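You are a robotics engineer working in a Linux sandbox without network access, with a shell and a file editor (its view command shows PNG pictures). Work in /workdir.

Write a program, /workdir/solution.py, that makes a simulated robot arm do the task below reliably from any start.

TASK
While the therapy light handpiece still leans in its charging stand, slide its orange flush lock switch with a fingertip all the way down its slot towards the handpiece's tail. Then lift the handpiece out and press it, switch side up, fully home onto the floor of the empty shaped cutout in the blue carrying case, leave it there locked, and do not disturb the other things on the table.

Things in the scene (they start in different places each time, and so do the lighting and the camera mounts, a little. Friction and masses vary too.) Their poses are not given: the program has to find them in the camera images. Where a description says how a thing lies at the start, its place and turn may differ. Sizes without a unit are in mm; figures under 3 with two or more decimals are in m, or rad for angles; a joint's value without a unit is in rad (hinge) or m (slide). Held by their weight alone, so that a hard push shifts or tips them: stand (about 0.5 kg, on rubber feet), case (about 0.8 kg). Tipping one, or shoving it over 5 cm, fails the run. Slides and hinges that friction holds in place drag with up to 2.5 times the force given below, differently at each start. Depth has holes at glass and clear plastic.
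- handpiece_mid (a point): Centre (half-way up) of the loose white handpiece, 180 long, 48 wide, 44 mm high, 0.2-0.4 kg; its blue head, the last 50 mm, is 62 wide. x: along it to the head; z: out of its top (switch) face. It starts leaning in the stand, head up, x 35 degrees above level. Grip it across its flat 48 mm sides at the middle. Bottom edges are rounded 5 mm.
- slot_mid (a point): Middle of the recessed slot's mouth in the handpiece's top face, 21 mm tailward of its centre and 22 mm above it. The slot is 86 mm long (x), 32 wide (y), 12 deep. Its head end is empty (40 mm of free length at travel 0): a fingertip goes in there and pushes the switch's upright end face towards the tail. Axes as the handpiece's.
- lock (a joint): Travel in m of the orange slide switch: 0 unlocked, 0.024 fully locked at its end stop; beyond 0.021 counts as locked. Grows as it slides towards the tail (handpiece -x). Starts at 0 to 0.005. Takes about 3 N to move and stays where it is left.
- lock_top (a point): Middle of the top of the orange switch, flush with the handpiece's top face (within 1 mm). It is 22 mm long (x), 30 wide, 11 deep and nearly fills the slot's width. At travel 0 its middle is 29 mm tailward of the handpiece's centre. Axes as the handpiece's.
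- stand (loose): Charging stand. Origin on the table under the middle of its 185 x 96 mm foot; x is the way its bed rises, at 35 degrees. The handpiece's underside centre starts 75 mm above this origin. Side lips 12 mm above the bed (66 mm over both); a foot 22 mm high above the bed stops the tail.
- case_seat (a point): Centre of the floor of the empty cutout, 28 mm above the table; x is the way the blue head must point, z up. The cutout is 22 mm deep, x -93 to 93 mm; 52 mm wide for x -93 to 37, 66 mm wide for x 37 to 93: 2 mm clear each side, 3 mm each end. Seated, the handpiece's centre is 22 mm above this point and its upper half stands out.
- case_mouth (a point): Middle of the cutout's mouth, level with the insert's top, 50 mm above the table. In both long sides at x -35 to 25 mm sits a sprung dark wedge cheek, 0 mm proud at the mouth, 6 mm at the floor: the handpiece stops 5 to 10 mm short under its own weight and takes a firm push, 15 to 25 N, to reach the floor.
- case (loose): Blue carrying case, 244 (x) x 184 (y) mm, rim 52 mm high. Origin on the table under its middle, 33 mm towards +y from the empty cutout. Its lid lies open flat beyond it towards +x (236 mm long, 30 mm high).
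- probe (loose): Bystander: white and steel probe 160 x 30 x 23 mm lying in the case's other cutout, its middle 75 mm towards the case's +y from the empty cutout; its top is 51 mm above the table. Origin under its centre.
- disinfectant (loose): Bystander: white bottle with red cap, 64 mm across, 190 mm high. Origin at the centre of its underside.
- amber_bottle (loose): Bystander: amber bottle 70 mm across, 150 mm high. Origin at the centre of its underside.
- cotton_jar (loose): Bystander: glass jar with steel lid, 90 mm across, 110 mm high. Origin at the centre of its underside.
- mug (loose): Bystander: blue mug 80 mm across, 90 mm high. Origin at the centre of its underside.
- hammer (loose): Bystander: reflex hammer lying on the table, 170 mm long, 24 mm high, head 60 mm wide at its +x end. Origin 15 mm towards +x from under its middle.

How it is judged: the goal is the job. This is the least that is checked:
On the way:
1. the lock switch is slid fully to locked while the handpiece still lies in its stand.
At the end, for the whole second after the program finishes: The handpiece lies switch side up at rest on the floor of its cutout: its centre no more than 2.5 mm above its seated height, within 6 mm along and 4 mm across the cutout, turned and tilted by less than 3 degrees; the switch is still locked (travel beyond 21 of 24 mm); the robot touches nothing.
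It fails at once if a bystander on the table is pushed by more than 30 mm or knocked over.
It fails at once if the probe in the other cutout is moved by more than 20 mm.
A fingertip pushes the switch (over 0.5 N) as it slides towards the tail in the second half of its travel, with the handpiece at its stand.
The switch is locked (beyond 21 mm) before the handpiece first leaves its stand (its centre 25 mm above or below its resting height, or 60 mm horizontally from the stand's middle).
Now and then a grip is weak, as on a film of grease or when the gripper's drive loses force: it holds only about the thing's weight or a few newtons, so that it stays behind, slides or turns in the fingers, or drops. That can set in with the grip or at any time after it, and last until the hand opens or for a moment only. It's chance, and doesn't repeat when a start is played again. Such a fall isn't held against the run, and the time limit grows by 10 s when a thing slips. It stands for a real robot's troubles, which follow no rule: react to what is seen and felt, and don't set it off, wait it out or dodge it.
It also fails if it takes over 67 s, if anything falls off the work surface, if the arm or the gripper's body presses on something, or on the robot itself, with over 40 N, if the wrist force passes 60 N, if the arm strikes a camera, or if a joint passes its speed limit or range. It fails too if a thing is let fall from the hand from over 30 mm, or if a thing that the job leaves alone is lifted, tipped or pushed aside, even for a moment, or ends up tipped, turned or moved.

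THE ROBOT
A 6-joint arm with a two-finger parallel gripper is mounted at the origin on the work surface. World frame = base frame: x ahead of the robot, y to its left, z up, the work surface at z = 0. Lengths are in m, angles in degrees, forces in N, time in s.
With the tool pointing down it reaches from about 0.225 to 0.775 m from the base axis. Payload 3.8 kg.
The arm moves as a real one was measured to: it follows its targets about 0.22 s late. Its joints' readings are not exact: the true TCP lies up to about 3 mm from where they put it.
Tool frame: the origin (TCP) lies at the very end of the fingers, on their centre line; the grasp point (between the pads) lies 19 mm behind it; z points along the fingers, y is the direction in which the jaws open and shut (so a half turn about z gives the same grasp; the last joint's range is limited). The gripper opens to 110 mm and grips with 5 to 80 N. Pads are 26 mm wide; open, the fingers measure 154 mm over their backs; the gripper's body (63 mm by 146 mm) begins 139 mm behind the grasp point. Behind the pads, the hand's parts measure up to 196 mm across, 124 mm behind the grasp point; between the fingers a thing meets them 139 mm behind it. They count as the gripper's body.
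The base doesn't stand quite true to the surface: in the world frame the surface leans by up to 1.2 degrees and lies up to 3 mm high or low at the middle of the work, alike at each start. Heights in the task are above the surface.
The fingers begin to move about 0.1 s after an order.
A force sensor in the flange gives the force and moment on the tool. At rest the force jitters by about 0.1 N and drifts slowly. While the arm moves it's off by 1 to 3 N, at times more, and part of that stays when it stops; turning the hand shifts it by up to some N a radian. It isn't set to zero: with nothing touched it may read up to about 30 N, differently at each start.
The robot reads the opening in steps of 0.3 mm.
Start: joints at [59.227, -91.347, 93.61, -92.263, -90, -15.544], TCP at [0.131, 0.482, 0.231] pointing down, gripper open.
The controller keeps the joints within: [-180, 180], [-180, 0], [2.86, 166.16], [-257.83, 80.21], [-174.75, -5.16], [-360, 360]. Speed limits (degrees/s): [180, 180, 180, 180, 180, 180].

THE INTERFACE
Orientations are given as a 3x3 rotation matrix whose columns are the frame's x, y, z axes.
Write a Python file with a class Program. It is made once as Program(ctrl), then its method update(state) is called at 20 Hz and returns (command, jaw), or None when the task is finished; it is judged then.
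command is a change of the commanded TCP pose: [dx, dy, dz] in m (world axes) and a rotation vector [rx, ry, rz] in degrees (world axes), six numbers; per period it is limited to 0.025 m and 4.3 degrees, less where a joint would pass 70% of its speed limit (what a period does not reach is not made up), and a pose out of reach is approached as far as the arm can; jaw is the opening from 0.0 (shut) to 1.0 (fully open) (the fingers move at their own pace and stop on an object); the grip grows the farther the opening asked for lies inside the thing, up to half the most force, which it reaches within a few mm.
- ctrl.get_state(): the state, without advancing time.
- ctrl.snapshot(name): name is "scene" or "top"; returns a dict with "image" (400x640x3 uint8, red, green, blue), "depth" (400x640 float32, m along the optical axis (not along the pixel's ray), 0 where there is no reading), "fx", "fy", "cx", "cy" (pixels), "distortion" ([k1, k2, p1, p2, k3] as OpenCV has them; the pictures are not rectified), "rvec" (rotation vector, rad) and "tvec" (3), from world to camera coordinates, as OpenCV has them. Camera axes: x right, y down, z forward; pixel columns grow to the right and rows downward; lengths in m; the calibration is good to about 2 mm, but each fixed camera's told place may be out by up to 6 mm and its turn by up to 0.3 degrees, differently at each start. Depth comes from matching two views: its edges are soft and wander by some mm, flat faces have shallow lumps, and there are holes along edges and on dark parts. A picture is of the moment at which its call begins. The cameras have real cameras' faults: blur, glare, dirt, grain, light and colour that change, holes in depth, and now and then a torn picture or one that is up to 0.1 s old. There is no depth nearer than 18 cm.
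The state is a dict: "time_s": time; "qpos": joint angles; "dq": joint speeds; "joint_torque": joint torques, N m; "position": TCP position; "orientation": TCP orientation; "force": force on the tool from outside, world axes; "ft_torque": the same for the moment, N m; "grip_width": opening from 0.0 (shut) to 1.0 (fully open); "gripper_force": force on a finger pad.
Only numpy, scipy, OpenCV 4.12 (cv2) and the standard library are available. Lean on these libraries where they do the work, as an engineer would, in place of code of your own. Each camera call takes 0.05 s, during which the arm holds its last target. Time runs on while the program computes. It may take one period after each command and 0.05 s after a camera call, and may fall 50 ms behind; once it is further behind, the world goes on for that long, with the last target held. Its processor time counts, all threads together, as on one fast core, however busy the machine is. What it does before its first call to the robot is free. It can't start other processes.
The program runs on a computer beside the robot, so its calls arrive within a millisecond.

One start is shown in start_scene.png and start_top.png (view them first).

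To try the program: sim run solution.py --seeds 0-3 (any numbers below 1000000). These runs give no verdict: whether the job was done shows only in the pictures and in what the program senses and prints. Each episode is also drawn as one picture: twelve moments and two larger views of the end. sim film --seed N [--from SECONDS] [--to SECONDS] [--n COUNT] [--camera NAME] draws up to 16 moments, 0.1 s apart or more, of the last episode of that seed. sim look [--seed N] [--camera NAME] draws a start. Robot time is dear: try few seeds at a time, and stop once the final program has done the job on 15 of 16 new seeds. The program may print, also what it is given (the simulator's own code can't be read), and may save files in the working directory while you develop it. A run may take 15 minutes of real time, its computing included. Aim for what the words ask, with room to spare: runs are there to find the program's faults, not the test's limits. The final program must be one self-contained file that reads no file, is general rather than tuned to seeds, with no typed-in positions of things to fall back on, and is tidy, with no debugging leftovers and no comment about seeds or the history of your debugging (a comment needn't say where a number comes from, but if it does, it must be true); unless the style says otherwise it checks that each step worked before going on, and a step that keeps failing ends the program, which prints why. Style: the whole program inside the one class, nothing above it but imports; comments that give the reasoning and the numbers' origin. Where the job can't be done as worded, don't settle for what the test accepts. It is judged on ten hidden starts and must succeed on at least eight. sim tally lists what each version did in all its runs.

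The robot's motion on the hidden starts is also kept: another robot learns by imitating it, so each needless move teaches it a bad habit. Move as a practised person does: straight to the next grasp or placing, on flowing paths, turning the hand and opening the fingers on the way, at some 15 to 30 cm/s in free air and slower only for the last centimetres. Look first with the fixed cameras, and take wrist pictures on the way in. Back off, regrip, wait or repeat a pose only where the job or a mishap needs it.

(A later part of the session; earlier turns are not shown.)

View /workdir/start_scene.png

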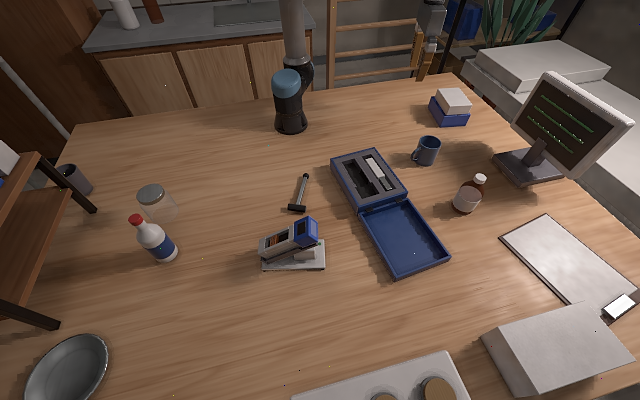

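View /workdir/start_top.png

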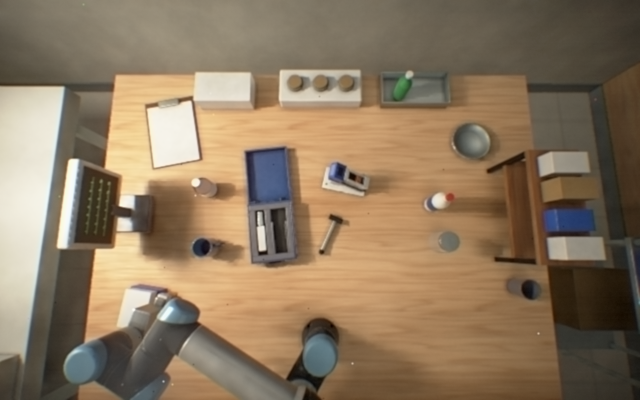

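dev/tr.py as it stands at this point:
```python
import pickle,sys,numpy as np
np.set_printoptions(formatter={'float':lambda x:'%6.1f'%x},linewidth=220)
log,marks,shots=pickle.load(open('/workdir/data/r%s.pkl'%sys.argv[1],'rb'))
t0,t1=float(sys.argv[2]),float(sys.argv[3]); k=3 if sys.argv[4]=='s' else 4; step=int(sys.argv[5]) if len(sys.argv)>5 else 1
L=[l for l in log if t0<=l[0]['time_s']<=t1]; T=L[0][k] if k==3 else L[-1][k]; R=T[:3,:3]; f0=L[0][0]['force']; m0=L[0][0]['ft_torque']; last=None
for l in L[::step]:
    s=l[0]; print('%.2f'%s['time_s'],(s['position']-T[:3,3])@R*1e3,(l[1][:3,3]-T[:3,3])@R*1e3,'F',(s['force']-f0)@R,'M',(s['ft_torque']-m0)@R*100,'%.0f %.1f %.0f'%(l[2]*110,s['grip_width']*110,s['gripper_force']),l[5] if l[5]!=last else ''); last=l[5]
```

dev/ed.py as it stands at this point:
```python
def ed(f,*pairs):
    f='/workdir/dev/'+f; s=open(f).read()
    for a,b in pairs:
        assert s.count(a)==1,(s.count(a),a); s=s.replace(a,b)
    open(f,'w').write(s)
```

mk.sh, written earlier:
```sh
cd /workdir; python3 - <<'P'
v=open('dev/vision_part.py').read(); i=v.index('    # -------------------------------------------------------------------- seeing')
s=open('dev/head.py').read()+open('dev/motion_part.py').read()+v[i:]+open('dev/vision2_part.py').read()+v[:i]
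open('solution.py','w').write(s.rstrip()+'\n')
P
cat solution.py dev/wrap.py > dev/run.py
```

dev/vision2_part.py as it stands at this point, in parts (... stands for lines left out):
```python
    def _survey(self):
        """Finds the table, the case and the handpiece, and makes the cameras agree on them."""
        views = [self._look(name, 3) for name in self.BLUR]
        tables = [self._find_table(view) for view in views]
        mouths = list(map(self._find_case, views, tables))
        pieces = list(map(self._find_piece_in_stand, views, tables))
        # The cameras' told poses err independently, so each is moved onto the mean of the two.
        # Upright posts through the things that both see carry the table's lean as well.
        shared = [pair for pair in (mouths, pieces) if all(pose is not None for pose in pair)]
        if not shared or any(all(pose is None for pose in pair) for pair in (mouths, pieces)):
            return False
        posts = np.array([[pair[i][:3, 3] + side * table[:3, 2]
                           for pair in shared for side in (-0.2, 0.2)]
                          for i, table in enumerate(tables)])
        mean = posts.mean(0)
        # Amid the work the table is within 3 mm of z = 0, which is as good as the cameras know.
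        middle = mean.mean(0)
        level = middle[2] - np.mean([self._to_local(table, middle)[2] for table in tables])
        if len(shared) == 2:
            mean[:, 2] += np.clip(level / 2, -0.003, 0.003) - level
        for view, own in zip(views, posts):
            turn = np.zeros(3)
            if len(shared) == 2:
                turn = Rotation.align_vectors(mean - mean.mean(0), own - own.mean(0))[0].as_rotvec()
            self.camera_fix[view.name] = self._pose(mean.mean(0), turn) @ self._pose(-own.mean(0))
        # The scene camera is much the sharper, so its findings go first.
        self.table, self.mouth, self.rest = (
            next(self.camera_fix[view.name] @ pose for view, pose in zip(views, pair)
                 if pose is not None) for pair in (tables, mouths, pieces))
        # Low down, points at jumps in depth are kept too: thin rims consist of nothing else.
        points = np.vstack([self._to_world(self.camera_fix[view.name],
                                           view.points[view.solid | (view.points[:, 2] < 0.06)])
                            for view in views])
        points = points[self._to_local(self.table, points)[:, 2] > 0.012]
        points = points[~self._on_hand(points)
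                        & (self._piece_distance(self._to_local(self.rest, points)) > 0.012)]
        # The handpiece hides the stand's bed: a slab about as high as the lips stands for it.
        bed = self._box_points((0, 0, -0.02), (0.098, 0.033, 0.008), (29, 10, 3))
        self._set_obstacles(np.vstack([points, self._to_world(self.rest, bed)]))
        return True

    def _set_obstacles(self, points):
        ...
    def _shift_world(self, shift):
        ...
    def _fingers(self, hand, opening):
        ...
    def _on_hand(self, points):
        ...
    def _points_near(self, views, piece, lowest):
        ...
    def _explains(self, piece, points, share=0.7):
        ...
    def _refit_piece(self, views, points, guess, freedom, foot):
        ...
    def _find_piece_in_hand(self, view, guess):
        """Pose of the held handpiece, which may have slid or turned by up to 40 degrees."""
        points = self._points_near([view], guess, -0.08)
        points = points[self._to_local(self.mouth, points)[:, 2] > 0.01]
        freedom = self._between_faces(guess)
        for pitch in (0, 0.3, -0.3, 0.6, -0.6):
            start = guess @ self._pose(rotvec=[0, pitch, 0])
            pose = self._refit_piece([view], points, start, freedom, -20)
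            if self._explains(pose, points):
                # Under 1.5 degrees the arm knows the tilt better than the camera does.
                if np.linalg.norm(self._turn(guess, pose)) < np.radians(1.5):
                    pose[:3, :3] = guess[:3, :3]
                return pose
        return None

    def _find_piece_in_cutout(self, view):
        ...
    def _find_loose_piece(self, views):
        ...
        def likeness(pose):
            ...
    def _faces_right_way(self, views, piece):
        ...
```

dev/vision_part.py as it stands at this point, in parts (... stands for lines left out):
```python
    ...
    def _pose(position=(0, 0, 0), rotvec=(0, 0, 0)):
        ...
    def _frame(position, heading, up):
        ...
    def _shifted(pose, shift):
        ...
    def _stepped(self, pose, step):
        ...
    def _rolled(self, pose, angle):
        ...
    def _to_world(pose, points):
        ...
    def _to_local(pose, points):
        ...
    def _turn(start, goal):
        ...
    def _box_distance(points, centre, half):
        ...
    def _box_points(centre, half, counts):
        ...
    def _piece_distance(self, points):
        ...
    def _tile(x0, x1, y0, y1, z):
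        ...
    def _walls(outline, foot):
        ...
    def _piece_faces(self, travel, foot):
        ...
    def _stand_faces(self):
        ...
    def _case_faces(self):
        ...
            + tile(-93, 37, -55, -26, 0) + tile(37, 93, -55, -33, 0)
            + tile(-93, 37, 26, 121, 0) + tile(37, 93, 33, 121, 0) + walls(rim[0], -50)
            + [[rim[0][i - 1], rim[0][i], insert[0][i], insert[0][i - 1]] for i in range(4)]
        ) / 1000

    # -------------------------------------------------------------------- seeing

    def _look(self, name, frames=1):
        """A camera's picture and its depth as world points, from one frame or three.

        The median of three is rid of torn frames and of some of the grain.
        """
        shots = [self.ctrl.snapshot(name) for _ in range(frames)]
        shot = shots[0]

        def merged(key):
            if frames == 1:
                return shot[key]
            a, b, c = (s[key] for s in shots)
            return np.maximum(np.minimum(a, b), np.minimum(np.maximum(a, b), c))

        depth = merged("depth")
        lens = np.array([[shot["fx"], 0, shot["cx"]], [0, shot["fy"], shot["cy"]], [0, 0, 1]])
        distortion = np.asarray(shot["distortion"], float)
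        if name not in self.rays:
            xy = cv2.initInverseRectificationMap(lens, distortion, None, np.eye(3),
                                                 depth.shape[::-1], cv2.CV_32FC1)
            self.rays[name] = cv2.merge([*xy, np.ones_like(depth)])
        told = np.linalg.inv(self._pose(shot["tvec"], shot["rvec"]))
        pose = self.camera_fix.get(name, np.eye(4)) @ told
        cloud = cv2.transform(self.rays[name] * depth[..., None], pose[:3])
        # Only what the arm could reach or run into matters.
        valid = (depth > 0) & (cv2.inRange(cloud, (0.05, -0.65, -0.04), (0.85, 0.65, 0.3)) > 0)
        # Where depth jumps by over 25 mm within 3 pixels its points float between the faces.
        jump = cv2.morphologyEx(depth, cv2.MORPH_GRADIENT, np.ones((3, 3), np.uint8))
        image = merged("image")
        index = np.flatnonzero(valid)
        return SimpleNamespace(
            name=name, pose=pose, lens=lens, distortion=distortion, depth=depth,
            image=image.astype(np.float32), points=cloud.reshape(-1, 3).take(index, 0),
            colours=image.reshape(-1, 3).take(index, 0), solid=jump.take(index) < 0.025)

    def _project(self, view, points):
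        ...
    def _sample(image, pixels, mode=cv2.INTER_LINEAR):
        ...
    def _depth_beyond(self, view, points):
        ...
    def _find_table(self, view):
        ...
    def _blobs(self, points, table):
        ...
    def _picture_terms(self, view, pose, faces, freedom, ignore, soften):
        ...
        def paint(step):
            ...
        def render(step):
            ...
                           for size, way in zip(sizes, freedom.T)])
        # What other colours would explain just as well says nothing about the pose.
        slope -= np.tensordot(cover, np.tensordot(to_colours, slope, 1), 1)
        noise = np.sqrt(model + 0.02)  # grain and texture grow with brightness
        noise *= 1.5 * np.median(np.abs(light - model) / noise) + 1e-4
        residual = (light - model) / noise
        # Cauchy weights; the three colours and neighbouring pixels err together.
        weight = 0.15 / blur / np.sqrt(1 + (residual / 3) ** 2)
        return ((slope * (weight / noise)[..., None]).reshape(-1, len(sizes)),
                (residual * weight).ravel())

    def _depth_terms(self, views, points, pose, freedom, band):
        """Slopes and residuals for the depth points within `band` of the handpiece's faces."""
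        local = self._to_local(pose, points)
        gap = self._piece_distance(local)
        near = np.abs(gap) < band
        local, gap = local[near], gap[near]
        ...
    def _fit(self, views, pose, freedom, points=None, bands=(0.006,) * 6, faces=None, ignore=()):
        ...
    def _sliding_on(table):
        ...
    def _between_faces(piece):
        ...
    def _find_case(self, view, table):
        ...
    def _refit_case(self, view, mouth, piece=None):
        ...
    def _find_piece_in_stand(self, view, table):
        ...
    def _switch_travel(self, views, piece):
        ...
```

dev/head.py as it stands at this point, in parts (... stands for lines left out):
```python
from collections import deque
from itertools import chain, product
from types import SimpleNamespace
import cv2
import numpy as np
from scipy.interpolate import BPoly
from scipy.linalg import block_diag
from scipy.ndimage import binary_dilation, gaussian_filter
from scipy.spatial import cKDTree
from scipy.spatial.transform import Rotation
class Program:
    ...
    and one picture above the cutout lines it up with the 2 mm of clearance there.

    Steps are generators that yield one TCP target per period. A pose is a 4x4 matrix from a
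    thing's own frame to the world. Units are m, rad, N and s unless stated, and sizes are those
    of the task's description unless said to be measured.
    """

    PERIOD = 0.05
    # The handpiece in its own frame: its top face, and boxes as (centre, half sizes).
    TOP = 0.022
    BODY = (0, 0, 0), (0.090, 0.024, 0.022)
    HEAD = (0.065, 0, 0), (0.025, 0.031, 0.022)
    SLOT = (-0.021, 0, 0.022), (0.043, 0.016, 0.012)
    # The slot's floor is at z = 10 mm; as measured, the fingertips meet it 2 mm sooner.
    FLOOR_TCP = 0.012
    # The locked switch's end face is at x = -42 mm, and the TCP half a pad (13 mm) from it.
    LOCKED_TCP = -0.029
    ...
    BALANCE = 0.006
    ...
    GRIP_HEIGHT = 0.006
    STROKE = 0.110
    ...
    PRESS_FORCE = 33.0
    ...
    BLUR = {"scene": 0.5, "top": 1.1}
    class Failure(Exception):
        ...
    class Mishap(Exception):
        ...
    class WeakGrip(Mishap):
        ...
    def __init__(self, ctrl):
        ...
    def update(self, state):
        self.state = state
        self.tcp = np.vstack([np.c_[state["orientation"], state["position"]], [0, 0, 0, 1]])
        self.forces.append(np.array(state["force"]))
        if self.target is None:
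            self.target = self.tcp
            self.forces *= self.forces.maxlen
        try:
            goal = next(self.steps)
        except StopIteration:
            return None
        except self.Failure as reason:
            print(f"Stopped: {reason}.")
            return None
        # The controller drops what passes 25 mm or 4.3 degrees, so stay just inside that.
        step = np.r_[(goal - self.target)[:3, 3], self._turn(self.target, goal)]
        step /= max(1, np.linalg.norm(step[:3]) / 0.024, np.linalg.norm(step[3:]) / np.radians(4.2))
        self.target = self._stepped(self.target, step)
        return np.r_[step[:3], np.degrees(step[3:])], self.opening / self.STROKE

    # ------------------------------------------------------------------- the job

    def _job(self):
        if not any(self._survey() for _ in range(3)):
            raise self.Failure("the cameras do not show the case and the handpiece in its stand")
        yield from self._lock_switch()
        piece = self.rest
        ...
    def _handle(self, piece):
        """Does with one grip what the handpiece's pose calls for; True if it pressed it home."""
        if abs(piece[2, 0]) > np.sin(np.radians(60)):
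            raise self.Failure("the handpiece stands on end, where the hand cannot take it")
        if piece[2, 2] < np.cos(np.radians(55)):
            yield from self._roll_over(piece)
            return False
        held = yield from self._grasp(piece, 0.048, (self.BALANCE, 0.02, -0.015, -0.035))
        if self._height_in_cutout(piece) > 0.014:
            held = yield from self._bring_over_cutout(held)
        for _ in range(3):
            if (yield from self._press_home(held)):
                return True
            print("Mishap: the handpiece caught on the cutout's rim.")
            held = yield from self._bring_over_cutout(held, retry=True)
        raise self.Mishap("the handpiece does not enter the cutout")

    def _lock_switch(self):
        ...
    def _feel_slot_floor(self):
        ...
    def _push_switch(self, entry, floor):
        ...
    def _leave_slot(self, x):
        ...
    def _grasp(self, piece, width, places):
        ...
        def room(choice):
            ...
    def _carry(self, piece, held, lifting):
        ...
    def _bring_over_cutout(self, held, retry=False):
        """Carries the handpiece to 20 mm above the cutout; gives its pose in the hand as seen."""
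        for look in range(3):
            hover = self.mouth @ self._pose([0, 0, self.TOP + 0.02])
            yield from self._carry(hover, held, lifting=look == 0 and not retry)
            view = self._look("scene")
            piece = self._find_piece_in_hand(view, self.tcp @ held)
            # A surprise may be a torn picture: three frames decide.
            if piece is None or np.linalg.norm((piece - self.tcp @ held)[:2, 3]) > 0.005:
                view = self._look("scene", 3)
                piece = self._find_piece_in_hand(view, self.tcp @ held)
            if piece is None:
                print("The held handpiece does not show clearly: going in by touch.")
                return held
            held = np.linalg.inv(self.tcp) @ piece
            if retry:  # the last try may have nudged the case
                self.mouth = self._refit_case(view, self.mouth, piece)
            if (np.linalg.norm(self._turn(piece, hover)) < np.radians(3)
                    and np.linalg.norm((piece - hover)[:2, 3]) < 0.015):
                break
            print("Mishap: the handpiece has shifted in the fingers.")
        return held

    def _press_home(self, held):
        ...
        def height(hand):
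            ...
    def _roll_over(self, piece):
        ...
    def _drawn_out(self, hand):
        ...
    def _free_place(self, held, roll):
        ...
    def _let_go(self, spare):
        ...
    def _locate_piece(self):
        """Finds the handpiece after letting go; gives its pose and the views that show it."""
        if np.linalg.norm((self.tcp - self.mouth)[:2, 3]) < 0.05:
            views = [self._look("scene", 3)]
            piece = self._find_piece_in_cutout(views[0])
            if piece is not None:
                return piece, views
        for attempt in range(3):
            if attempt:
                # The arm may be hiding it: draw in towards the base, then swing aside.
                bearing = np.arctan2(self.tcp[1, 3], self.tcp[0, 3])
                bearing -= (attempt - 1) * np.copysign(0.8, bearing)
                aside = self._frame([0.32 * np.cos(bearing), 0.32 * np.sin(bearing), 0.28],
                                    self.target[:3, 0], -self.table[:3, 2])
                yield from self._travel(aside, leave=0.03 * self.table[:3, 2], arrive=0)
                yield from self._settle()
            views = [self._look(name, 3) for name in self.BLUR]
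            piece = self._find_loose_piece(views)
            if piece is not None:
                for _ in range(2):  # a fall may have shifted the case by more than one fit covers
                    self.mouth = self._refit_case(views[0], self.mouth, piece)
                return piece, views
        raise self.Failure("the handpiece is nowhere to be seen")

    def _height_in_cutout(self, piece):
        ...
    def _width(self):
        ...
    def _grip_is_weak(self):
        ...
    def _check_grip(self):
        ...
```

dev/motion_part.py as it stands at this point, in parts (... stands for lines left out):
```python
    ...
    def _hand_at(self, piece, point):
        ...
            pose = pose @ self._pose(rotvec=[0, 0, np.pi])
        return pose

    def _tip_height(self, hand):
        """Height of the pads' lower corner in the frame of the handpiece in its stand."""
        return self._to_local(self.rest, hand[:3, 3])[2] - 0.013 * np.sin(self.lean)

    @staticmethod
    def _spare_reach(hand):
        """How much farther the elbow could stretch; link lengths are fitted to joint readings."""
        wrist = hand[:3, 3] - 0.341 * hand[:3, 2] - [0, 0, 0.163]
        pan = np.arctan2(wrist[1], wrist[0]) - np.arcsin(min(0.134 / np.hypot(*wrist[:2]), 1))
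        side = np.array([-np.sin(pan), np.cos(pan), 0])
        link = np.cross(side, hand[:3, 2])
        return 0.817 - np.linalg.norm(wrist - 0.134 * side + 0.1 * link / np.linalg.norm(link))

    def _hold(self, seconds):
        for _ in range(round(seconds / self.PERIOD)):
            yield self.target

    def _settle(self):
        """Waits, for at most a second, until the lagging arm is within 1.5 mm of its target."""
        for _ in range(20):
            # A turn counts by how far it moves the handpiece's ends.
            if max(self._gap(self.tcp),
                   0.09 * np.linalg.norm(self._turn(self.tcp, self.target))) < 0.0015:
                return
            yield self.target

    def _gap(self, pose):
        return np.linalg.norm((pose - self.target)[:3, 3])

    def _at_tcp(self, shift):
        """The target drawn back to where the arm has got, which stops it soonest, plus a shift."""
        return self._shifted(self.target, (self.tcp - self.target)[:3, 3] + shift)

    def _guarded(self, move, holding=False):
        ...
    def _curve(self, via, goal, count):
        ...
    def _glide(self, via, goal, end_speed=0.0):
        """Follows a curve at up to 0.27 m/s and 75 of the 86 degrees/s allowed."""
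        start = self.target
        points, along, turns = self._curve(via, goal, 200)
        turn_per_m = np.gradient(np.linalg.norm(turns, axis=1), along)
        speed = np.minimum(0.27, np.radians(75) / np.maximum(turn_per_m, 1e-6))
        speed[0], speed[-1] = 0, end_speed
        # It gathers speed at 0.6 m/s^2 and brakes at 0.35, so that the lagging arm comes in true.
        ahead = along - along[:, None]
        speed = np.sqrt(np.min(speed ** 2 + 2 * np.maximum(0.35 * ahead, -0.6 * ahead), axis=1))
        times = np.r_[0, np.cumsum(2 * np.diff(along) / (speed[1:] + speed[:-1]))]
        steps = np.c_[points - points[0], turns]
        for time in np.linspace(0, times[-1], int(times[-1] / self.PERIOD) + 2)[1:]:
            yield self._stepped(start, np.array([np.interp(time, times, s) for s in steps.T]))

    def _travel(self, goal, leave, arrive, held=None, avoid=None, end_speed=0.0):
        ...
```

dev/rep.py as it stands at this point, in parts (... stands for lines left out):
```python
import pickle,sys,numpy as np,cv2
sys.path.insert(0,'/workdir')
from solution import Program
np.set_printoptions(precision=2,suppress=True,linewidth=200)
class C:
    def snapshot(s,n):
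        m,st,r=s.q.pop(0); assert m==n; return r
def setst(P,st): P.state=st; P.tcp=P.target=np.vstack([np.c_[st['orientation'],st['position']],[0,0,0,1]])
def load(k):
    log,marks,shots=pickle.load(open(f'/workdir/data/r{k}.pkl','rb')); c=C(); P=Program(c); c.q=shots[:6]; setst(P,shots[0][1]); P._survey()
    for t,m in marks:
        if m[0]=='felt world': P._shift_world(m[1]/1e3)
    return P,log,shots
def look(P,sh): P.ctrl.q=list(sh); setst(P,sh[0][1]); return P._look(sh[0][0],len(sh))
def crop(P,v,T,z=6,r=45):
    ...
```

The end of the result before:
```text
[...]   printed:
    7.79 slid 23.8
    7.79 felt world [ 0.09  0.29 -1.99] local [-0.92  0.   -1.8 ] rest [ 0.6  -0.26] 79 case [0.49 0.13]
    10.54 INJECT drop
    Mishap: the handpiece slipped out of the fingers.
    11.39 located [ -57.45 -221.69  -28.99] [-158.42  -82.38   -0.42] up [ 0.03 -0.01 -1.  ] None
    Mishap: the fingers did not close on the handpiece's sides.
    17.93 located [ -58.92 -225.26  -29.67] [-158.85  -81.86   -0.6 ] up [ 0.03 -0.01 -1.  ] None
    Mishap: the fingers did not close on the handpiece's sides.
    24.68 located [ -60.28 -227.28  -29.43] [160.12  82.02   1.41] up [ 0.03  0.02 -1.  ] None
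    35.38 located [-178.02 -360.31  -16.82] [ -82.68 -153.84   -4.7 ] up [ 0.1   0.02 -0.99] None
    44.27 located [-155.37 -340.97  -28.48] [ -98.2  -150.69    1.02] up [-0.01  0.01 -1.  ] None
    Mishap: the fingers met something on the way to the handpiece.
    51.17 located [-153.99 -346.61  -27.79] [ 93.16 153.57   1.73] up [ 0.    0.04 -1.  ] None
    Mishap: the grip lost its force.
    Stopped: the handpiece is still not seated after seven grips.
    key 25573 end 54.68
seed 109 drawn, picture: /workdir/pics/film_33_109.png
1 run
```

```bash
cd /workdir/dev; cat > rep3.py <<'E'
from rep import *
P,log,sh=load(sys.argv[1]); last=None; m0=P.mouth
for l in log:
    d=np.linalg.inv(m0)@l[4]; r=np.r_[d[:3,3]*1e3,np.degrees(P._turn(np.eye(4),d))]
    if last is None or abs(r-last).max()>.01: print('%.2f'%l[0]['time_s'],r); last=r
print([(n,round(s['time_s'],1)) for n,s,r in sh]); ims=[]
for sl in (slice(0,3),slice(6,9),slice(-3,None)):
    v=look(P,sh[sl]); yy,xx=np.mgrid[150:-100:-.5,-150:150:.5]/1000
    c=P._find_case(v,P.table)
    if c is not None: d=np.linalg.inv(m0)@c; print('find',d[:3,3]*1e3,np.degrees(P._turn(np.eye(4),d)))
    im=cv2.remap(v.image,P._project(v,P._to_world(m0,np.dstack([xx,yy,xx*0]))).astype('f4'),None,2)
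    for q in P._case_faces().reshape(-1,3):
        if q[2]>=0: cv2.circle(im,(round(q[0]*2000+300),round(300-q[1]*2000)),2,(0,255,0),-1)
    ims.append(im)
cv2.imwrite('a.png',np.hstack(ims)[...,::-1].clip(0,255).astype('u1'))
E
python3 rep3.py 92424; cd ..; python3 dev/tr.py 92424 27.6 29.3 m 2; python3 dev/tr.py 92424 41 43.6 m 2;  python3 dev/tr.py 25573 52.5 55 m 2
```

View /workdir/dev/a.png

```text
0.00 [-0.02 -0.08 -3.46 -0.    0.    0.  ]
7.18 [ 0.  0.  0. -0.  0.  0.]
12.33 [ 0.88  2.84  0.    0.    0.   -0.34]
22.00 [ 0.61  3.15  0.   -0.    0.   -0.15]
29.27 [ 0.96  1.29  0.    0.    0.   -0.73]
30.77 [ 1.38  0.9   0.    0.    0.   -0.55]
32.23 [ 1.38  1.29 -0.    0.    0.   -0.59]
36.12 [ 1.74  0.99 -0.    0.    0.   -0.34]
[('scene', 0.0), ('scene', 0.0), ('scene', 0.0), ('top', 0.0), ('top', 0.0), ('top', 0.0), ('scene', 12.3), ('scene', 12.3), ('scene', 12.3), ('scene', 12.3), ('scene', 12.3), ('scene', 12.3), ('top', 12.3), ('top', 36.1), ('top', 36.1), ('scene', 40.8), ('scene', 44.3), ('scene', 44.3), ('scene', 44.3)]
find [-1.7  -0.07 -0.  ] [ 0.   -0.    0.21]
find [ 0.81  3.05 -0.  ] [-0.   -0.   -0.26]
find [ 2.75 70.24 -0.  ] [ -0.     0.   179.65]
27.62 [   4.2    0.1   51.1] [   5.6    1.9   48.0] F [   0.0    0.0    0.0] M [   0.0    0.0    0.0] 30 45.5 40 _handle>_bring_over_cutout>_carry>_guarded
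27.72 [   4.9    1.2   49.1] [   5.6    1.9   48.0] F [  -0.5    0.4    0.3] M [  -5.4    1.3    0.8] 30 45.5 40 
27.87 [   5.2    1.7   48.0] [   6.7    2.3   46.0] F [  -0.2    0.3    0.8] M [  -5.3    3.6   -0.4] 30 45.5 40 _handle>_press_home>_guarded
27.97 [   5.5    1.9   47.6] [   8.5    3.0   39.5] F [   0.1    0.1    1.4] M [  -5.7    7.7   -0.2] 30 45.5 40 
28.07 [   6.4    2.2   45.8] [   9.0    3.2   33.2] F [   0.1    0.2    1.5] M [  -4.5    3.2    0.8] 30 45.5 40 
28.17 [   7.5    2.6   41.5] [   9.1    3.2   29.6] F [  -0.0    0.5    1.0] M [  -5.3    4.7    0.8] 30 45.5 40 
28.27 [   8.1    2.9   36.4] [   9.1    3.2   27.1] F [  -0.2    0.2    0.4] M [  -6.4   13.8   -0.0] 30 45.5 40 _handle>_press_home
28.37 [   8.5    3.1   32.2] [   9.1    3.2   24.6] F [  -0.2    0.2    0.9] M [  -4.2   16.1    1.0] 30 45.5 40 
28.47 [   8.7    3.2   28.9] [   9.1    3.2   22.8] F [  -0.2    0.7    5.9] M [  -3.7   33.1   -0.6] 30 45.5 40 
28.57 [   9.8    3.1   27.9] [   9.3    3.1   29.4] F [  -7.3   -1.5   30.1] M [ -20.2  235.2   -3.0] 30 45.5 40 _handle>_bring_over_cutout>_carry
28.67 [   9.9    3.1   28.0] [   9.2    3.1   34.5] F [  -3.7   -0.2   18.8] M [  -6.5  118.5   -2.4] 30 45.5 40 
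28.77 [   9.4    3.1   28.8] [   9.2    3.1   41.8] F [  -0.1    0.1    0.7] M [ -10.1   20.4   -0.1] 30 45.5 40 
28.87 [   8.9    3.1   32.1] [   9.2    3.2   46.2] F [  -0.7    0.2   -0.0] M [  -5.1   15.5    1.3] 30 45.5 40 
28.97 [   9.0    3.1   37.5] [   9.1    3.2   47.6] F [  -0.2    0.4   -0.0] M [  -7.7   16.0   -0.6] 30 45.5 40 
29.07 [   9.0    3.2   42.2] [   9.1    3.2   47.6] F [  -0.3    0.7    0.8] M [  -8.9   17.1   -0.2] 30 45.5 40 _handle>_bring_over_cutout>_carry>_guarded
29.17 [   9.0    3.2   45.0] [   9.1    3.2   47.6] F [   0.1    0.2    0.5] M [  -7.1   17.2    1.4] 30 45.5 40 
29.27 [   8.9    3.2   46.3] [   9.3    2.9   47.2] F [  -0.2    0.2    0.1] M [  -7.2   18.5    1.0] 30 45.5 40 _handle>_press_home>_guarded
41.04 [   6.2   -0.2   46.8] [   9.5   -1.9   35.3] F [   0.0    0.0    0.0] M [   0.0    0.0    0.0] 30 45.5 40 _handle>_press_home>_guarded
41.14 [   7.3   -0.8   43.7] [   9.8   -2.0   30.2] F [   0.2   -0.3    0.1] M [  -1.5   -2.9    1.0] 30 45.5 40 
41.24 [   8.4   -1.4   38.5] [   9.8   -2.0   27.4] F [  -0.0   -0.0   -0.3] M [  -4.1   -4.4    0.7] 30 45.5 40 _handle>_press_home
41.34 [   8.9   -1.7   33.4] [   9.8   -2.0   24.9] F [   0.3   -0.1   -0.5] M [  -3.0   -2.5   -0.8] 30 45.5 40 
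41.44 [   9.2   -1.9   29.6] [   9.8   -2.0   22.4] F [   0.3   -0.2    0.1] M [  -1.1   -2.4   -1.0] 30 45.5 40 
41.54 [   9.4   -1.9   26.6] [   9.8   -2.0   20.0] F [  -0.1    1.0    1.8] M [  49.6   -1.1   10.6] 30 45.5 40 
41.64 [   9.6   -1.6   24.0] [   9.8   -2.0   17.8] F [  -0.9    1.0    1.6] M [  63.5   33.8   18.1] 30 45.5 40 
41.74 [   9.4   -1.7   21.3] [   9.8   -2.0   15.3] F [  -0.1    1.3    1.1] M [  60.3   12.7    3.4] 30 45.2 35 
41.84 [   9.5   -1.5   19.1] [   9.8   -1.9   13.2] F [   0.0    2.2    2.0] M [  96.6   16.9    4.0] 30 45.5 26 
41.94 [   9.6   -1.5   16.7] [   9.8   -1.8   11.4] F [   0.3    2.9    3.7] M [  99.8   -3.4    5.7] 30 45.5 26 
42.04 [   9.9   -1.4   14.8] [   9.8   -1.7   10.2] F [   0.8    2.5    5.9] M [  94.6    0.1    4.1] 30 45.5 26 
42.14 [  10.1   -1.5   13.1] [   9.8   -1.7    9.0] F [   0.3    1.6    8.8] M [  67.8    5.9    5.5] 30 44.9 40 
42.24 [  10.2   -1.5   11.8] [   9.8   -1.6    7.9] F [  -0.5    1.2   10.3] M [  62.0   24.0    6.5] 30 44.9 40 
42.34 [  10.2   -1.4   10.6] [   9.8   -1.6    6.8] F [  -1.8    1.0   12.3] M [  57.5   59.1    9.8] 30 44.9 40 
42.44 [  10.2   -1.4    9.6] [   9.7   -1.6    5.7] F [  -2.5    1.0   14.7] M [  53.7   92.3   11.2] 30 44.9 40 
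42.54 [  10.3   -1.4    8.6] [   9.6   -1.6    4.7] F [  -2.8    0.7   16.5] M [  53.0  124.8   11.4] 30 45.2 40 
42.64 [  10.3   -1.4    7.6] [   9.5   -1.6    3.7] F [  -4.0    0.8   18.7] M [  52.0  146.8   14.0] 30 45.2 40 
42.74 [  10.3   -1.4    6.7] [   9.3   -1.6    2.7] F [  -4.3    1.0   20.8] M [  50.1  160.4   12.5] 30 45.2 40 
42.84 [  10.2   -1.4    5.8] [   9.1   -1.6    1.9] F [  -6.0    0.9   23.3] M [  46.1  197.1   11.7] 30 45.2 40 
42.94 [  10.1   -1.4    5.1] [   8.7   -1.6    1.3] F [  -7.8    1.2   27.3] M [  41.6  254.0   11.0] 30 45.2 40 
43.04 [  10.0   -1.4    4.6] [   8.3   -1.5    1.0] F [  -8.5    1.0   31.7] M [  40.8  280.6   12.7] 30 45.2 40 
43.14 [  10.0   -1.3    4.3] [  10.0   -1.3    4.9] F [  -8.4    1.0   34.5] M [  37.4  278.7   11.0] 95 45.2 40 _let_go>_hold
43.24 [   9.9   -1.3    4.5] [  10.0   -1.3    5.7] F [  -5.5    0.5   21.3] M [  24.0  170.0   14.0] 95 45.2 40 _let_go>_glide
43.34 [   9.6   -1.4    4.1] [  10.1   -1.3   11.6] F [  -0.0   -0.3    3.6] M [  -0.8   -1.4    1.8] 95 71.1 0 
43.44 [   9.7   -1.4    5.5] [  10.4   -1.3   23.5] F [   0.4    0.0    3.2] M [  -2.0   -3.2   -0.5] 95 92.0 0 
43.54 [   9.9   -1.4   10.0] [  10.7   -1.3   39.8] F [  -0.4   -0.2    2.5] M [  -3.2   -3.3    1.0] 95 94.7 0 
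52.52 [-167.8 -301.9  105.6] [-167.3 -324.6   49.4] F [   0.0    0.0    0.0] M [   0.0    0.0    0.0] 72 72.0 0 _handle>_roll_over>_grasp>_guarded
52.62 [-164.1 -307.8   82.6] [-165.3 -327.6   33.3] F [   0.3    0.0    0.7] M [  -1.8    0.3   -0.8] 72 72.0 0 
52.73 [-161.1 -312.6   61.9] [-164.2 -329.0   20.3] F [   0.9   -0.6    0.5] M [  -3.6   -0.9   -0.5] 72 72.0 0 
52.83 [-158.9 -316.1   44.0] [-163.9 -329.3   10.5] F [   0.6   -0.7    0.5] M [  -4.3    0.5   -1.6] 72 72.0 0 
52.92 [-157.5 -318.3   29.1] [-163.7 -329.3    4.2] F [   0.3   -0.9    0.3] M [  -3.3    0.3   -2.0] 72 72.0 0 
53.02 [-156.7 -319.3   17.5] [-163.7 -329.2    0.8] F [   1.1    0.1   -0.2] M [  -3.2    2.8   -1.5] 72 72.0 0 
53.12 [-156.4 -319.6    9.1] [-163.6 -329.2   -2.2] F [   0.6    0.4    0.4] M [  -1.7    1.6   -0.6] 72 72.0 0 
53.23 [-156.2 -319.8    3.4] [-163.6 -329.2   -5.2] F [   0.9   -0.8    1.0] M [  -0.6    3.7   -1.6] 72 72.0 0 
53.33 [-156.1 -319.8   -0.8] [-163.5 -329.1   -8.2] F [   0.6   -0.4    0.0] M [  -1.3    4.7   -0.1] 72 72.0 0 
53.42 [-156.0 -319.8   -4.2] [-163.5 -329.1  -11.2] F [   0.7   -0.3    0.3] M [   0.4    4.4   -0.0] 72 72.0 0 
53.52 [-156.0 -319.8   -7.4] [-163.4 -329.1  -14.2] F [   1.4   -0.3    0.8] M [  -0.5    3.0   -1.2] 72 72.0 0 
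53.62 [-155.9 -319.8  -10.5] [-163.4 -329.0  -17.2] F [   1.0   -0.5    1.1] M [  -0.5    4.5   -0.1] 72 72.0 0 
53.73 [-155.9 -319.8  -13.5] [-163.3 -329.0  -20.2] F [   0.8   -0.6    1.2] M [  -8.1   18.5   -2.4] 72 72.0 0 
53.83 [-155.9 -319.8  -16.5] [-163.3 -329.0  -21.7] F [   0.4   -1.2    1.7] M [ -19.3   39.0   -1.2] 72 72.0 1 _handle>_roll_over>_grasp>_hold
53.92 [-155.9 -319.8  -19.4] [-163.3 -329.0  -21.7] F [   0.2   -1.1    1.4] M [ -21.1   40.8   -0.7] 58 72.0 1 _handle>_roll_over>_grasp
54.02 [-155.9 -319.7  -21.3] [-163.3 -329.0  -21.7] F [   0.0   -0.8    1.9] M [ -21.5   42.5   -1.9] 54 72.0 1 
54.12 [-155.8 -319.6  -22.3] [-163.3 -329.0  -21.7] F [   1.0   -0.2    1.1] M [  -6.3   20.8   -0.6] 50 59.1 0 
54.23 [-155.9 -319.7  -22.7] [-163.3 -329.0  -21.7] F [  -0.1   -0.9    1.6] M [ -14.5   40.7   -1.8] 46 53.2 1 
54.33 [-155.8 -319.7  -22.8] [-163.3 -329.0  -21.7] F [   0.6   -0.4    1.7] M [  -8.1   21.0   -0.3] 30 49.2 1 _handle>_roll_over>_grasp>_hold
54.42 [-155.7 -319.7  -22.8] [-163.3 -329.0  -21.7] F [   0.4   -0.2    3.1] M [  -5.7   33.5    1.6] 30 46.4 39 
54.52 [-155.6 -319.7  -22.8] [-163.3 -329.0  -20.7] F [   0.5   -0.6    2.2] M [  -3.5    9.1   -5.6] 30 46.1 16 _handle>_roll_over>_carry
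54.68 [-155.7 -319.7  -22.8] [-155.7 -319.7  -22.8] F [   1.0   -1.2    1.1] M [ -14.9   -9.8   -0.9] 30 46.4 13
```

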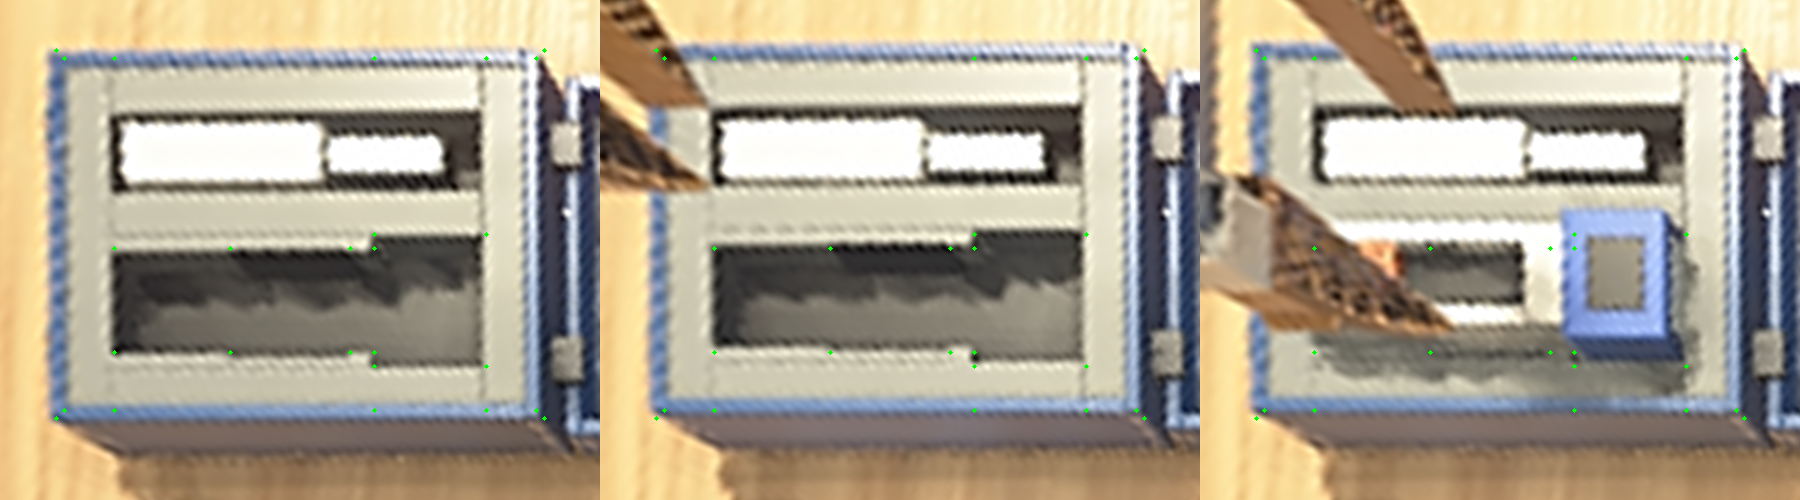

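```bash
cd /workdir/dev; cat > rep4.py <<'E'
from rep import *
np.set_printoptions(formatter={'float':lambda x:'%5.1f'%x},linewidth=220)
ims=[]
for k in sys.argv[1:]:
    P,log,sh=load(k); v=look(P,sh[-4:-3]); P.mouth=log[-1][4]
    g=P._frame(P._to_world(P.tcp,[-.006,0,.006]),P.mouth[:3,0],P.mouth[:3,2]); g[:3,3]=P.tcp[:3,3]-g[:3,:3]@[.006,0,.006]
    f=lambda T:np.r_[P._to_local(g,T[:3,3])*1e3,np.degrees(P._turn(g,T)@g[:3,1])] if T is not None else None
    T=g;o=[]
    for i in range(3): T=P._find_piece_in_hand(v,T); o.append(f(T))
    o=[o[0],o[2]]+[f(P._find_piece_in_hand(v,P._shifted(g,d))) for d in ([.004,-.003,-.002],[-.004,.003,.002])]
    pts=P._points_near([v],g,-.08); pts=pts[P._to_local(P.mouth,pts)[:,2]>.01]
    print(k,*o,'depth',f(P._fit([v],g,P._between_faces(g),pts)),len(pts))
    im=crop(P,v,T,6,40); q=P._to_local(g,pts)*1e3; pl=np.full((200,486,3),255,'u1'); cv2.rectangle(pl,(243-225,100-55),(243+225,100+55),(0,200,0))
    for x,y,z in q: cv2.circle(pl,(int(243+2.5*x),int(100-2.5*z)),1,(0,0,0) if abs(y)<19 else (0,0,255),-1)
    ims.append(np.vstack([im,pl]))
cv2.imwrite('/workdir/dev/a.png',np.hstack(ims[:4]))
E
python3 rep4.py 92424 89968 85455 60955 61342 61542 68263 96648 61911 53591 00068
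```

View /workdir/dev/a.png

```text
92424 [ -4.3   2.5   0.7   1.5] [ -4.3   2.5   0.9   1.5] [ -4.8   2.9  -0.1   1.5] [ -4.3   2.5   0.6   1.5] depth [ -0.0   1.6  -0.4   1.3] 488
89968 [ -3.9   1.1  -3.1   0.0] [ -4.5   1.7  -3.9   0.0] [ -3.8   1.0  -3.0   0.0] [ -4.7   1.7  -4.1   0.0] depth [ -0.0  -0.3  -1.7   1.9] 475
85455 [  2.8   1.3   3.6   0.0] [  2.8   1.4   3.3   0.0] [  2.6   1.3   3.3   0.0] [  2.4   1.4   3.4   0.0] depth [ -0.4   0.1   3.4   0.5] 400
60955 [ -3.9  -0.3  -0.8   0.0] [ -4.2  -0.4  -0.9   0.0] [ -3.7  -0.4  -0.4   0.0] [ -3.8  -0.2  -0.5   0.0] depth [  0.1  -0.1  -0.1   0.6] 562
61342 [ -0.0   1.8   0.1   0.0] [ -0.1   1.9  -0.1   0.0] [  0.3   1.5   0.4   0.0] [ -0.2   1.9  -0.1   0.0] depth [ -0.8  -0.0   0.9   1.6] 400
61542 [ -0.9   1.7   0.2   0.0] [ -1.0   1.8   0.0   0.0] [ -0.2   1.4   1.0   0.0] [ -0.9   1.7   0.2   0.0] depth [ -1.3  -0.0   1.1   0.4] 457
68263 [  1.5   1.4   2.0   0.0] [  1.2   1.6   1.9   0.0] [  1.3   1.6   1.8   0.0] [  0.5   2.1   1.6   0.0] depth [  0.1   1.0   0.9   0.1] 383
96648 [ -0.8   1.6  -0.9   0.0] [ -0.5   1.6  -0.3   0.0] [ -0.2   1.7  -0.1   0.0] [ -0.0   1.8   0.0   0.0] depth [  0.3  -0.0   0.4   0.7] 532
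61911 [  1.3  -2.8  -2.3   0.0] [  1.4  -2.7  -2.2   0.0] [  1.5  -2.7  -2.0   0.0] [  1.1  -2.9  -2.5   0.0] depth [  0.4  -2.3  -1.2   1.2] 437
53591 [ -2.6   0.8  -0.9   0.0] [ -2.4   1.2  -1.5   0.0] [ -1.4  -0.5   0.4   0.0] [ -2.8   1.5  -1.1   0.0] depth [  0.6  -0.0  -0.3   0.2] 495
00068 [  1.0  -0.8   1.0   0.0] [  1.1  -0.7   1.1   0.0] [  0.6  -1.1   0.2   0.0] [  1.0  -0.6   0.8   0.0] depth [ -0.5  -0.2   0.4   0.3] 529
```

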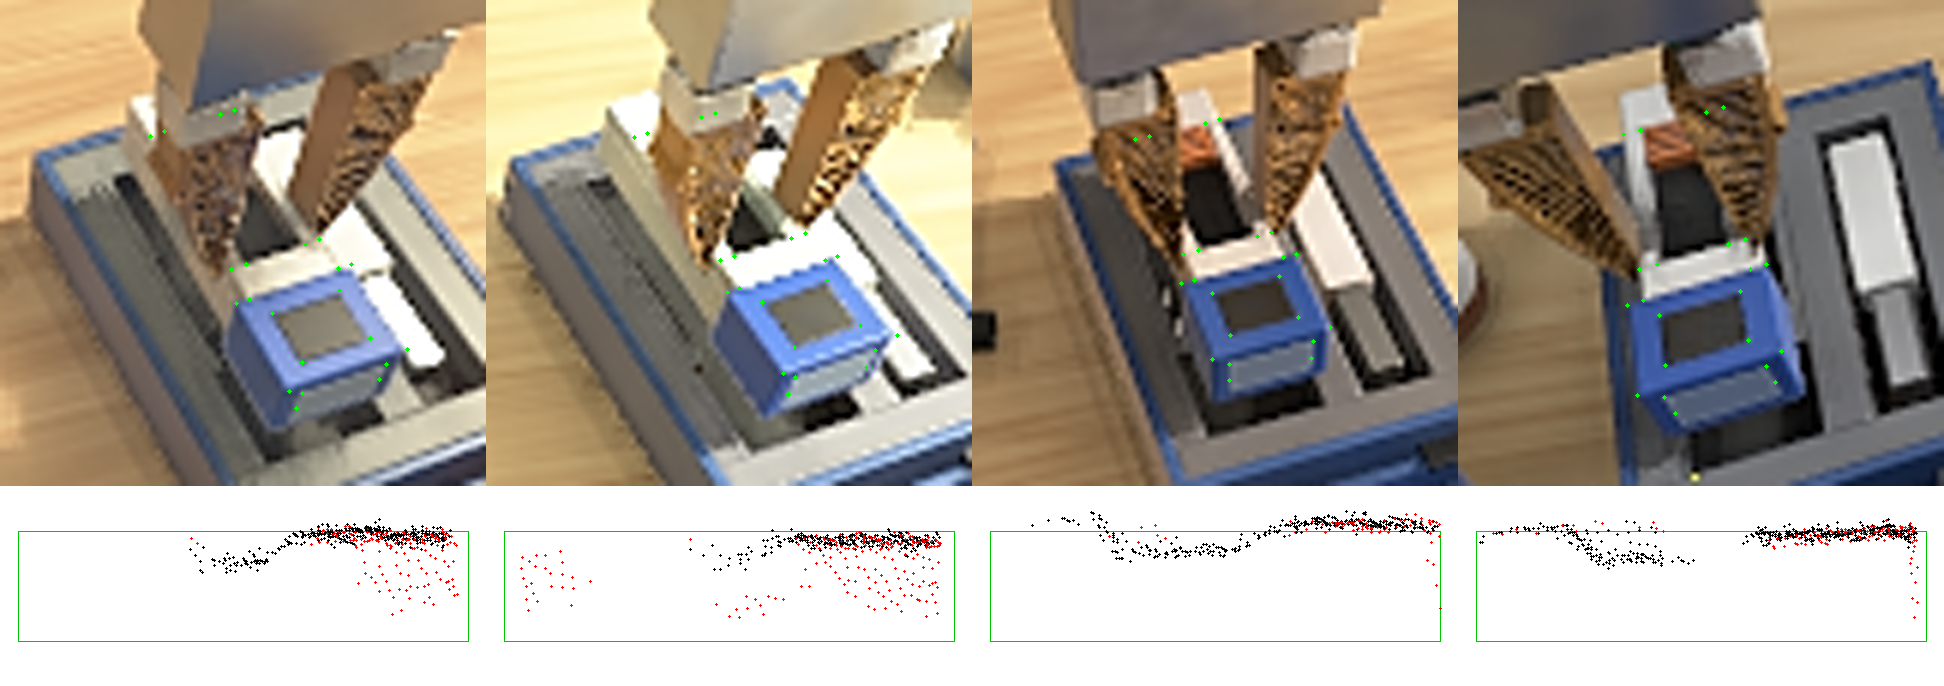

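```bash
cd /workdir/dev; python3 - <<'E'
from ed import ed
ed('vision2_part.py',
('''                # Under 1.5 degrees the arm knows the tilt better than the camera does.
                if np.linalg.norm(self._turn(guess, pose)) < np.radians(1.5):
                    pose[:3, :3] = guess[:3, :3]
''','''                # With the tail behind the fingers, the tilt as seen can be 3 degrees out.
                if np.linalg.norm(self._turn(guess, pose)) < np.radians(4):
                    pose[:3, :3] = guess[:3, :3]
                    pose = self._refit_piece([view], points, pose, freedom[:, :3], -20)
'''))
ed('vision_part.py',
("        weight = 0.15 / blur / np.sqrt(1 + (residual / 3) ** 2)\n","        weight = 0.15 / blur / np.sqrt(1 + (residual / 3) ** 2)\n        # The background is seldom as plain as its sectors, so the outline counts for less.\n        weight /= 1 + self.BG * cover[:, :sectors].sum(1, keepdims=True)\n"))
ed('head.py',
("    PERIOD = 0.05\n","    PERIOD = 0.05\n    BG = 0\n"),
('''            view = self._look("scene")
            piece = self._find_piece_in_hand(view, self.tcp @ held)
            # A surprise may be a torn picture: three frames decide.
            if piece is None or np.linalg.norm((piece - self.tcp @ held)[:2, 3]) > 0.005:
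                view = self._look("scene", 3)
                piece = self._find_piece_in_hand(view, self.tcp @ held)
''','''            view = self._look("scene", 3)
            piece = self._find_piece_in_hand(view, self.tcp @ held)
'''),
('''        self.state = state
        self.tcp = np.vstack([np.c_[state["orientation"], state["position"]], [0, 0, 0, 1]])
''','''        self._read(state)
'''),
('''    # ------------------------------------------------------------------- the job''','''    def _read(self, state):
        self.state = state
        self.tcp = np.vstack([np.c_[state["orientation"], state["position"]], [0, 0, 0, 1]])

    # ------------------------------------------------------------------- the job'''),
('''        for _ in range(3):
            if (yield from self._press_home(held)):
''','''        # If a second look does not help either, try one clearance away in each direction.
        for aside in ((0, 0), (0, 0), (0, 0.003), (0, -0.003), (0.004, 0), (-0.004, 0)):
            if (yield from self._press_home(held @ self._pose([*aside, 0]))):
'''),("try one clearance away","try just over a clearance away"))
s=open('vision_part.py').read()
s=s.replace('''    def _look(self, name, frames=1):
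        """A camera's picture and its depth as world points, from one frame or three.

        The median of three is rid of torn frames and of some of the grain.
        """
        shots = [self.ctrl.snapshot(name) for _ in range(frames)]
''','''    def _look(self, name):
        """A camera's picture, and its depth as world points.

        Both are the median of three frames, which is rid of a torn or stale one and of some grain.
        """
        shots = [self.ctrl.snapshot(name)]
        self._read(self.ctrl.get_state())
        shots += [self.ctrl.snapshot(name) for _ in range(2)]
''').replace('''            if frames == 1:
                return shot[key]
''','')
open('vision_part.py','w').write(s)
for f in ('head.py','vision2_part.py'):
    s=open(f).read().replace('_look(name, 3)','_look(name)').replace('_look("scene", 3)','_look("scene")'); open(f,'w').write(s)
s=open('motion_part.py').read()
a=s.index("    @staticmethod\n    def _spare_reach"); b=s.index("    def _hold(")
s=s[:a]+'''    @staticmethod
    def _arm(hand):
        """Joint angles for a TCP pose (up to sign and offset), and the reach left to the elbow.

        The link lengths are fitted to the arm's joint readings.
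        """
        x, y, z, position = hand[:3].T
        wrist = position - 0.341 * z - [0, 0, 0.163]
        pan = np.arctan2(wrist[1], wrist[0]) - np.arcsin(min(0.134 / np.hypot(*wrist[:2]), 1))
        out = np.array([np.cos(pan), np.sin(pan), 0])
        side = np.array([-out[1], out[0], 0])
        pitch = np.arctan2(z @ out, -z[2])
        far, high = wrist @ out - 0.1 * np.cos(pitch), wrist[2] - 0.1 * np.sin(pitch)
        span = np.hypot(far, high)
        elbow = np.arccos(np.clip((span ** 2 - 0.425 ** 2 - 0.392 ** 2) / (2 * 0.425 * 0.392), -1, 1))
        shoulder = np.arctan2(high, far) + np.angle(0.425 + 0.392 * np.exp(1j * elbow))
        return (pan, shoulder, elbow, shoulder - elbow - pitch, np.arccos(z @ side),
                np.arctan2(x @ side, y @ side)), 0.425 + 0.392 - span

    def _spare_reach(self, hand):
        return self._arm(hand)[1]

'''+s[b:]
s=s.replace("        steps = np.c_[points - points[0], turns]\n","").replace("        speed[0], speed[-1] = 0, end_speed\n",'''        # The controller drops what would take a joint past 126 degrees/s, so keep them to 100.
        steps = np.c_[points - points[0], turns]
        joints = np.unwrap([self._arm(self._stepped(start, step))[0] for step in steps], axis=0)
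        joint_per_m = np.abs(np.gradient(joints, along, axis=0)).max(1)
        speed = np.minimum(speed, np.radians(100) / np.maximum(joint_per_m, 1e-6))
        speed[0], speed[-1] = 0, end_speed
''').replace("(via, goal, 200)","(via, goal, 150)")
s=s.replace('''                return
            yield self.target

    def _gap''','''                return
            yield self.target
        self.target = self.tcp  # the controller must have dropped part of a command

    def _gap''')
open('motion_part.py','w').write(s)
ed('rep.py',("    def snapshot(s,n):","    def get_state(s): return s.st\n    def snapshot(s,n):"),("assert m==n;","assert m==n; s.st=st;"),("P.ctrl.q=list(sh);","P.ctrl.q=list(sh)*3;"),("P._look(sh[0][0],len(sh))","P._look(sh[0][0])"))
ed('rep4.py',("    T=g;o=[]\n","    T=g;o=[]\n    import os; P.BG=float(os.environ['BG'])\n"),(",'depth',f(P._fit([v],g,P._between_faces(g),pts)),len(pts)",",'case',P._to_local(P.mouth,P._find_case(look(P,sh[:3]),P.table)[:3,3])[:2]*1e3"))
E
sh mk.sh; cd /workdir/dev; for b in 0 8; do BG=$b python3 rep4.py 92424 89968 85455 60955 61342 61542 68263 96648 61911 53591 00068; echo; done
python3 - <<'E'
from rep import *
P,log,sh=load('25573')
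for l in log[::130]: setst(P,l[0]); print(l[0]['qpos'],np.degrees(P._arm(P.tcp)[0]))
q=np.array([l[0]['qpos'] for l in log]); print(q.min(0),q.max(0))
E
```

```text
92424 [ -4.4   2.8  -1.6   0.0] [ -4.2   2.6  -1.1   0.0] [ -4.4   2.8  -1.6   0.0] [ -4.3   2.7  -1.5   0.0] case [ -3.4  -1.1]
89968 [ -4.2   1.3  -3.5   0.0] [ -4.4   1.4  -3.7   0.0] [ -4.1   1.2  -3.3   0.0] [ -4.2   1.3  -3.5   0.0] case [ -0.3  -0.0]
85455 [  2.9   1.3   3.6   0.0] [  2.2   1.5   2.8   0.0] [  2.5   1.5   3.1   0.0] [  2.3   1.5   2.9   0.0] case [  0.3  -0.0]
60955 [ -4.3  -0.4  -1.2   0.0] [ -4.3  -0.4  -1.3   0.0] [ -3.9  -0.3  -0.7   0.0] [ -4.3  -0.4  -1.3   0.0] case [ -0.1   0.0]
61342 [  0.2   1.9  -0.4   0.0] [  0.2   1.9  -0.4   0.0] [  0.2   1.9  -0.4   0.0] [  0.3   1.9  -0.3   0.0] case [  0.2  -0.1]
61542 [ -0.6   1.7   0.1   0.0] [ -0.5   1.7   0.3   0.0] [ -0.5   1.7   0.3   0.0] [ -0.5   1.7   0.3   0.0] case [  0.1  -0.0]
68263 [  1.5   1.5   1.5   0.0] [  1.3   1.7   1.2   0.0] [  1.3   1.6   1.2   0.0] [  1.1   1.8   0.9   0.0] case [ -0.2  -0.1]
96648 [ -0.6   1.6  -0.6   0.0] [ -0.6   1.6  -0.6   0.0] [ -0.6   1.6  -0.6   0.0] [ -0.4   1.7  -0.3   0.0] case [  0.0   0.0]
61911 [  1.8  -2.7  -2.7   0.0] [  1.8  -2.7  -2.8   0.0] [  1.8  -2.7  -2.7   0.0] [  1.8  -2.7  -2.8   0.0] case [  0.0  -0.2]
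53591 [ -2.6   1.4  -0.3   0.0] [ -2.1   1.3   0.1   0.0] [ -3.0   0.8  -1.0   0.0] [ -2.4   1.6  -0.2   0.0] case [  0.2   0.1]
00068 [  1.0  -0.8   0.9   0.0] [  1.0  -0.8   0.9   0.0] [  1.1  -0.8   0.9   0.0] [  0.8  -0.9   0.5   0.0] case [  0.1  -0.1]

92424 [ -4.2   2.7  -1.3   0.0] [ -4.3   2.7  -1.5   0.0] [ -4.3   2.8  -1.5   0.0] [ -4.3   2.7  -1.4   0.0] case [ -0.6  -1.0]
89968 [ -4.0   1.1  -3.3   0.0] [ -4.5   1.7  -4.1   0.0] [ -4.0   1.1  -3.3   0.0] [ -4.0   1.1  -3.4   0.0] case [ -0.1   0.0]
85455 [  2.5   1.5   3.0   0.0] [  2.5   1.5   3.0   0.0] [  2.7   1.4   3.2   0.0] [  2.7   1.4   3.2   0.0] case [ -0.3   0.5]
60955 [ -3.8  -0.7  -0.6   0.0] [ -4.0  -0.7  -0.9   0.0] [ -3.9  -0.7  -0.8   0.0] [ -3.9  -0.7  -0.8   0.0] case [ -0.5  -0.0]
61342 [  0.4   1.9  -0.2   0.0] [  0.4   1.9  -0.2   0.0] [  0.4   1.9  -0.2   0.0] [  0.4   2.0  -0.2   0.0] case [ -0.6   0.4]
61542 [  0.1   1.9   0.9   0.0] [ -0.0   1.9   0.7   0.0] [  0.1   1.9   0.9   0.0] [ -0.1   1.9   0.7   0.0] case [ -0.1   0.3]
68263 [  1.0   1.9   0.4   0.0] [  1.0   1.9   0.4   0.0] [  1.0   1.9   0.4   0.0] [  1.0   1.9   0.4   0.0] case [ -0.1   0.3]
96648 [  0.2   1.4   0.4   0.0] [  0.5   1.5   0.8   0.0] [  0.4   1.5   0.6   0.0] [  0.7   1.5   1.0   0.0] case [ -0.3   0.1]
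61911 [  1.9  -2.8  -2.6   0.0] [  1.9  -2.9  -2.6   0.0] [  1.8  -2.9  -2.7   0.0] [  1.9  -2.9  -2.6   0.0] case [ -0.2  -0.1]
53591 [ -2.7   0.4  -0.5   0.0] [ -2.3   0.5   0.0   0.0] [ -3.1  -0.8  -1.0   0.0] [ -2.7   0.5  -0.5   0.0] case [ -0.5   0.4]
00068 [  0.7  -1.3   0.2   0.0] [  0.6  -1.3   0.1   0.0] [  0.7  -1.3   0.2   0.0] [  0.7  -1.3   0.2   0.0] case [  0.0   0.1]

[ 59.23 -91.35  93.61 -92.26 -90.   -15.54] [ 59.23  91.34  93.65  -2.31  90.   -15.54]
[ -51.71  -54.24   68.46  -79.84  -63.11 -136.7 ] [ -51.7    54.25   68.51   10.11   63.11 -136.69]
[ -28.88  -90.31  123.41 -122.77  -88.1   -83.79] [-28.87  90.29 123.43 -32.83  88.1  -83.78]
[ -29.39  -89.95  124.28 -124.23  -88.08  -83.83] [-29.39  89.92 124.3  -34.28  88.08 -83.83]
[ -29.73  -92.31  124.7  -123.71  -88.32  -84.09] [-29.73  92.28 124.72 -33.77  88.32 -84.08]
[ -55.47 -112.7   116.89  -97.54  -94.45 -175.37] [ -55.47  112.69  116.93   -7.58   94.45 -175.38]
[-105.18  -85.67  135.22  -87.18  -53.83 -241.51] [-105.16   85.66  135.25    2.77   53.81  118.51]
[ -42.53 -106.06  121.49 -106.32  -95.96 -150.47] [ -42.54  106.05  121.52  -16.37   95.96 -150.47]
[-105.18 -118.54   65.94 -127.17  -96.21 -241.56] [ 59.23 -53.42 146.43 -73.49 -48.1  -15.54]
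```

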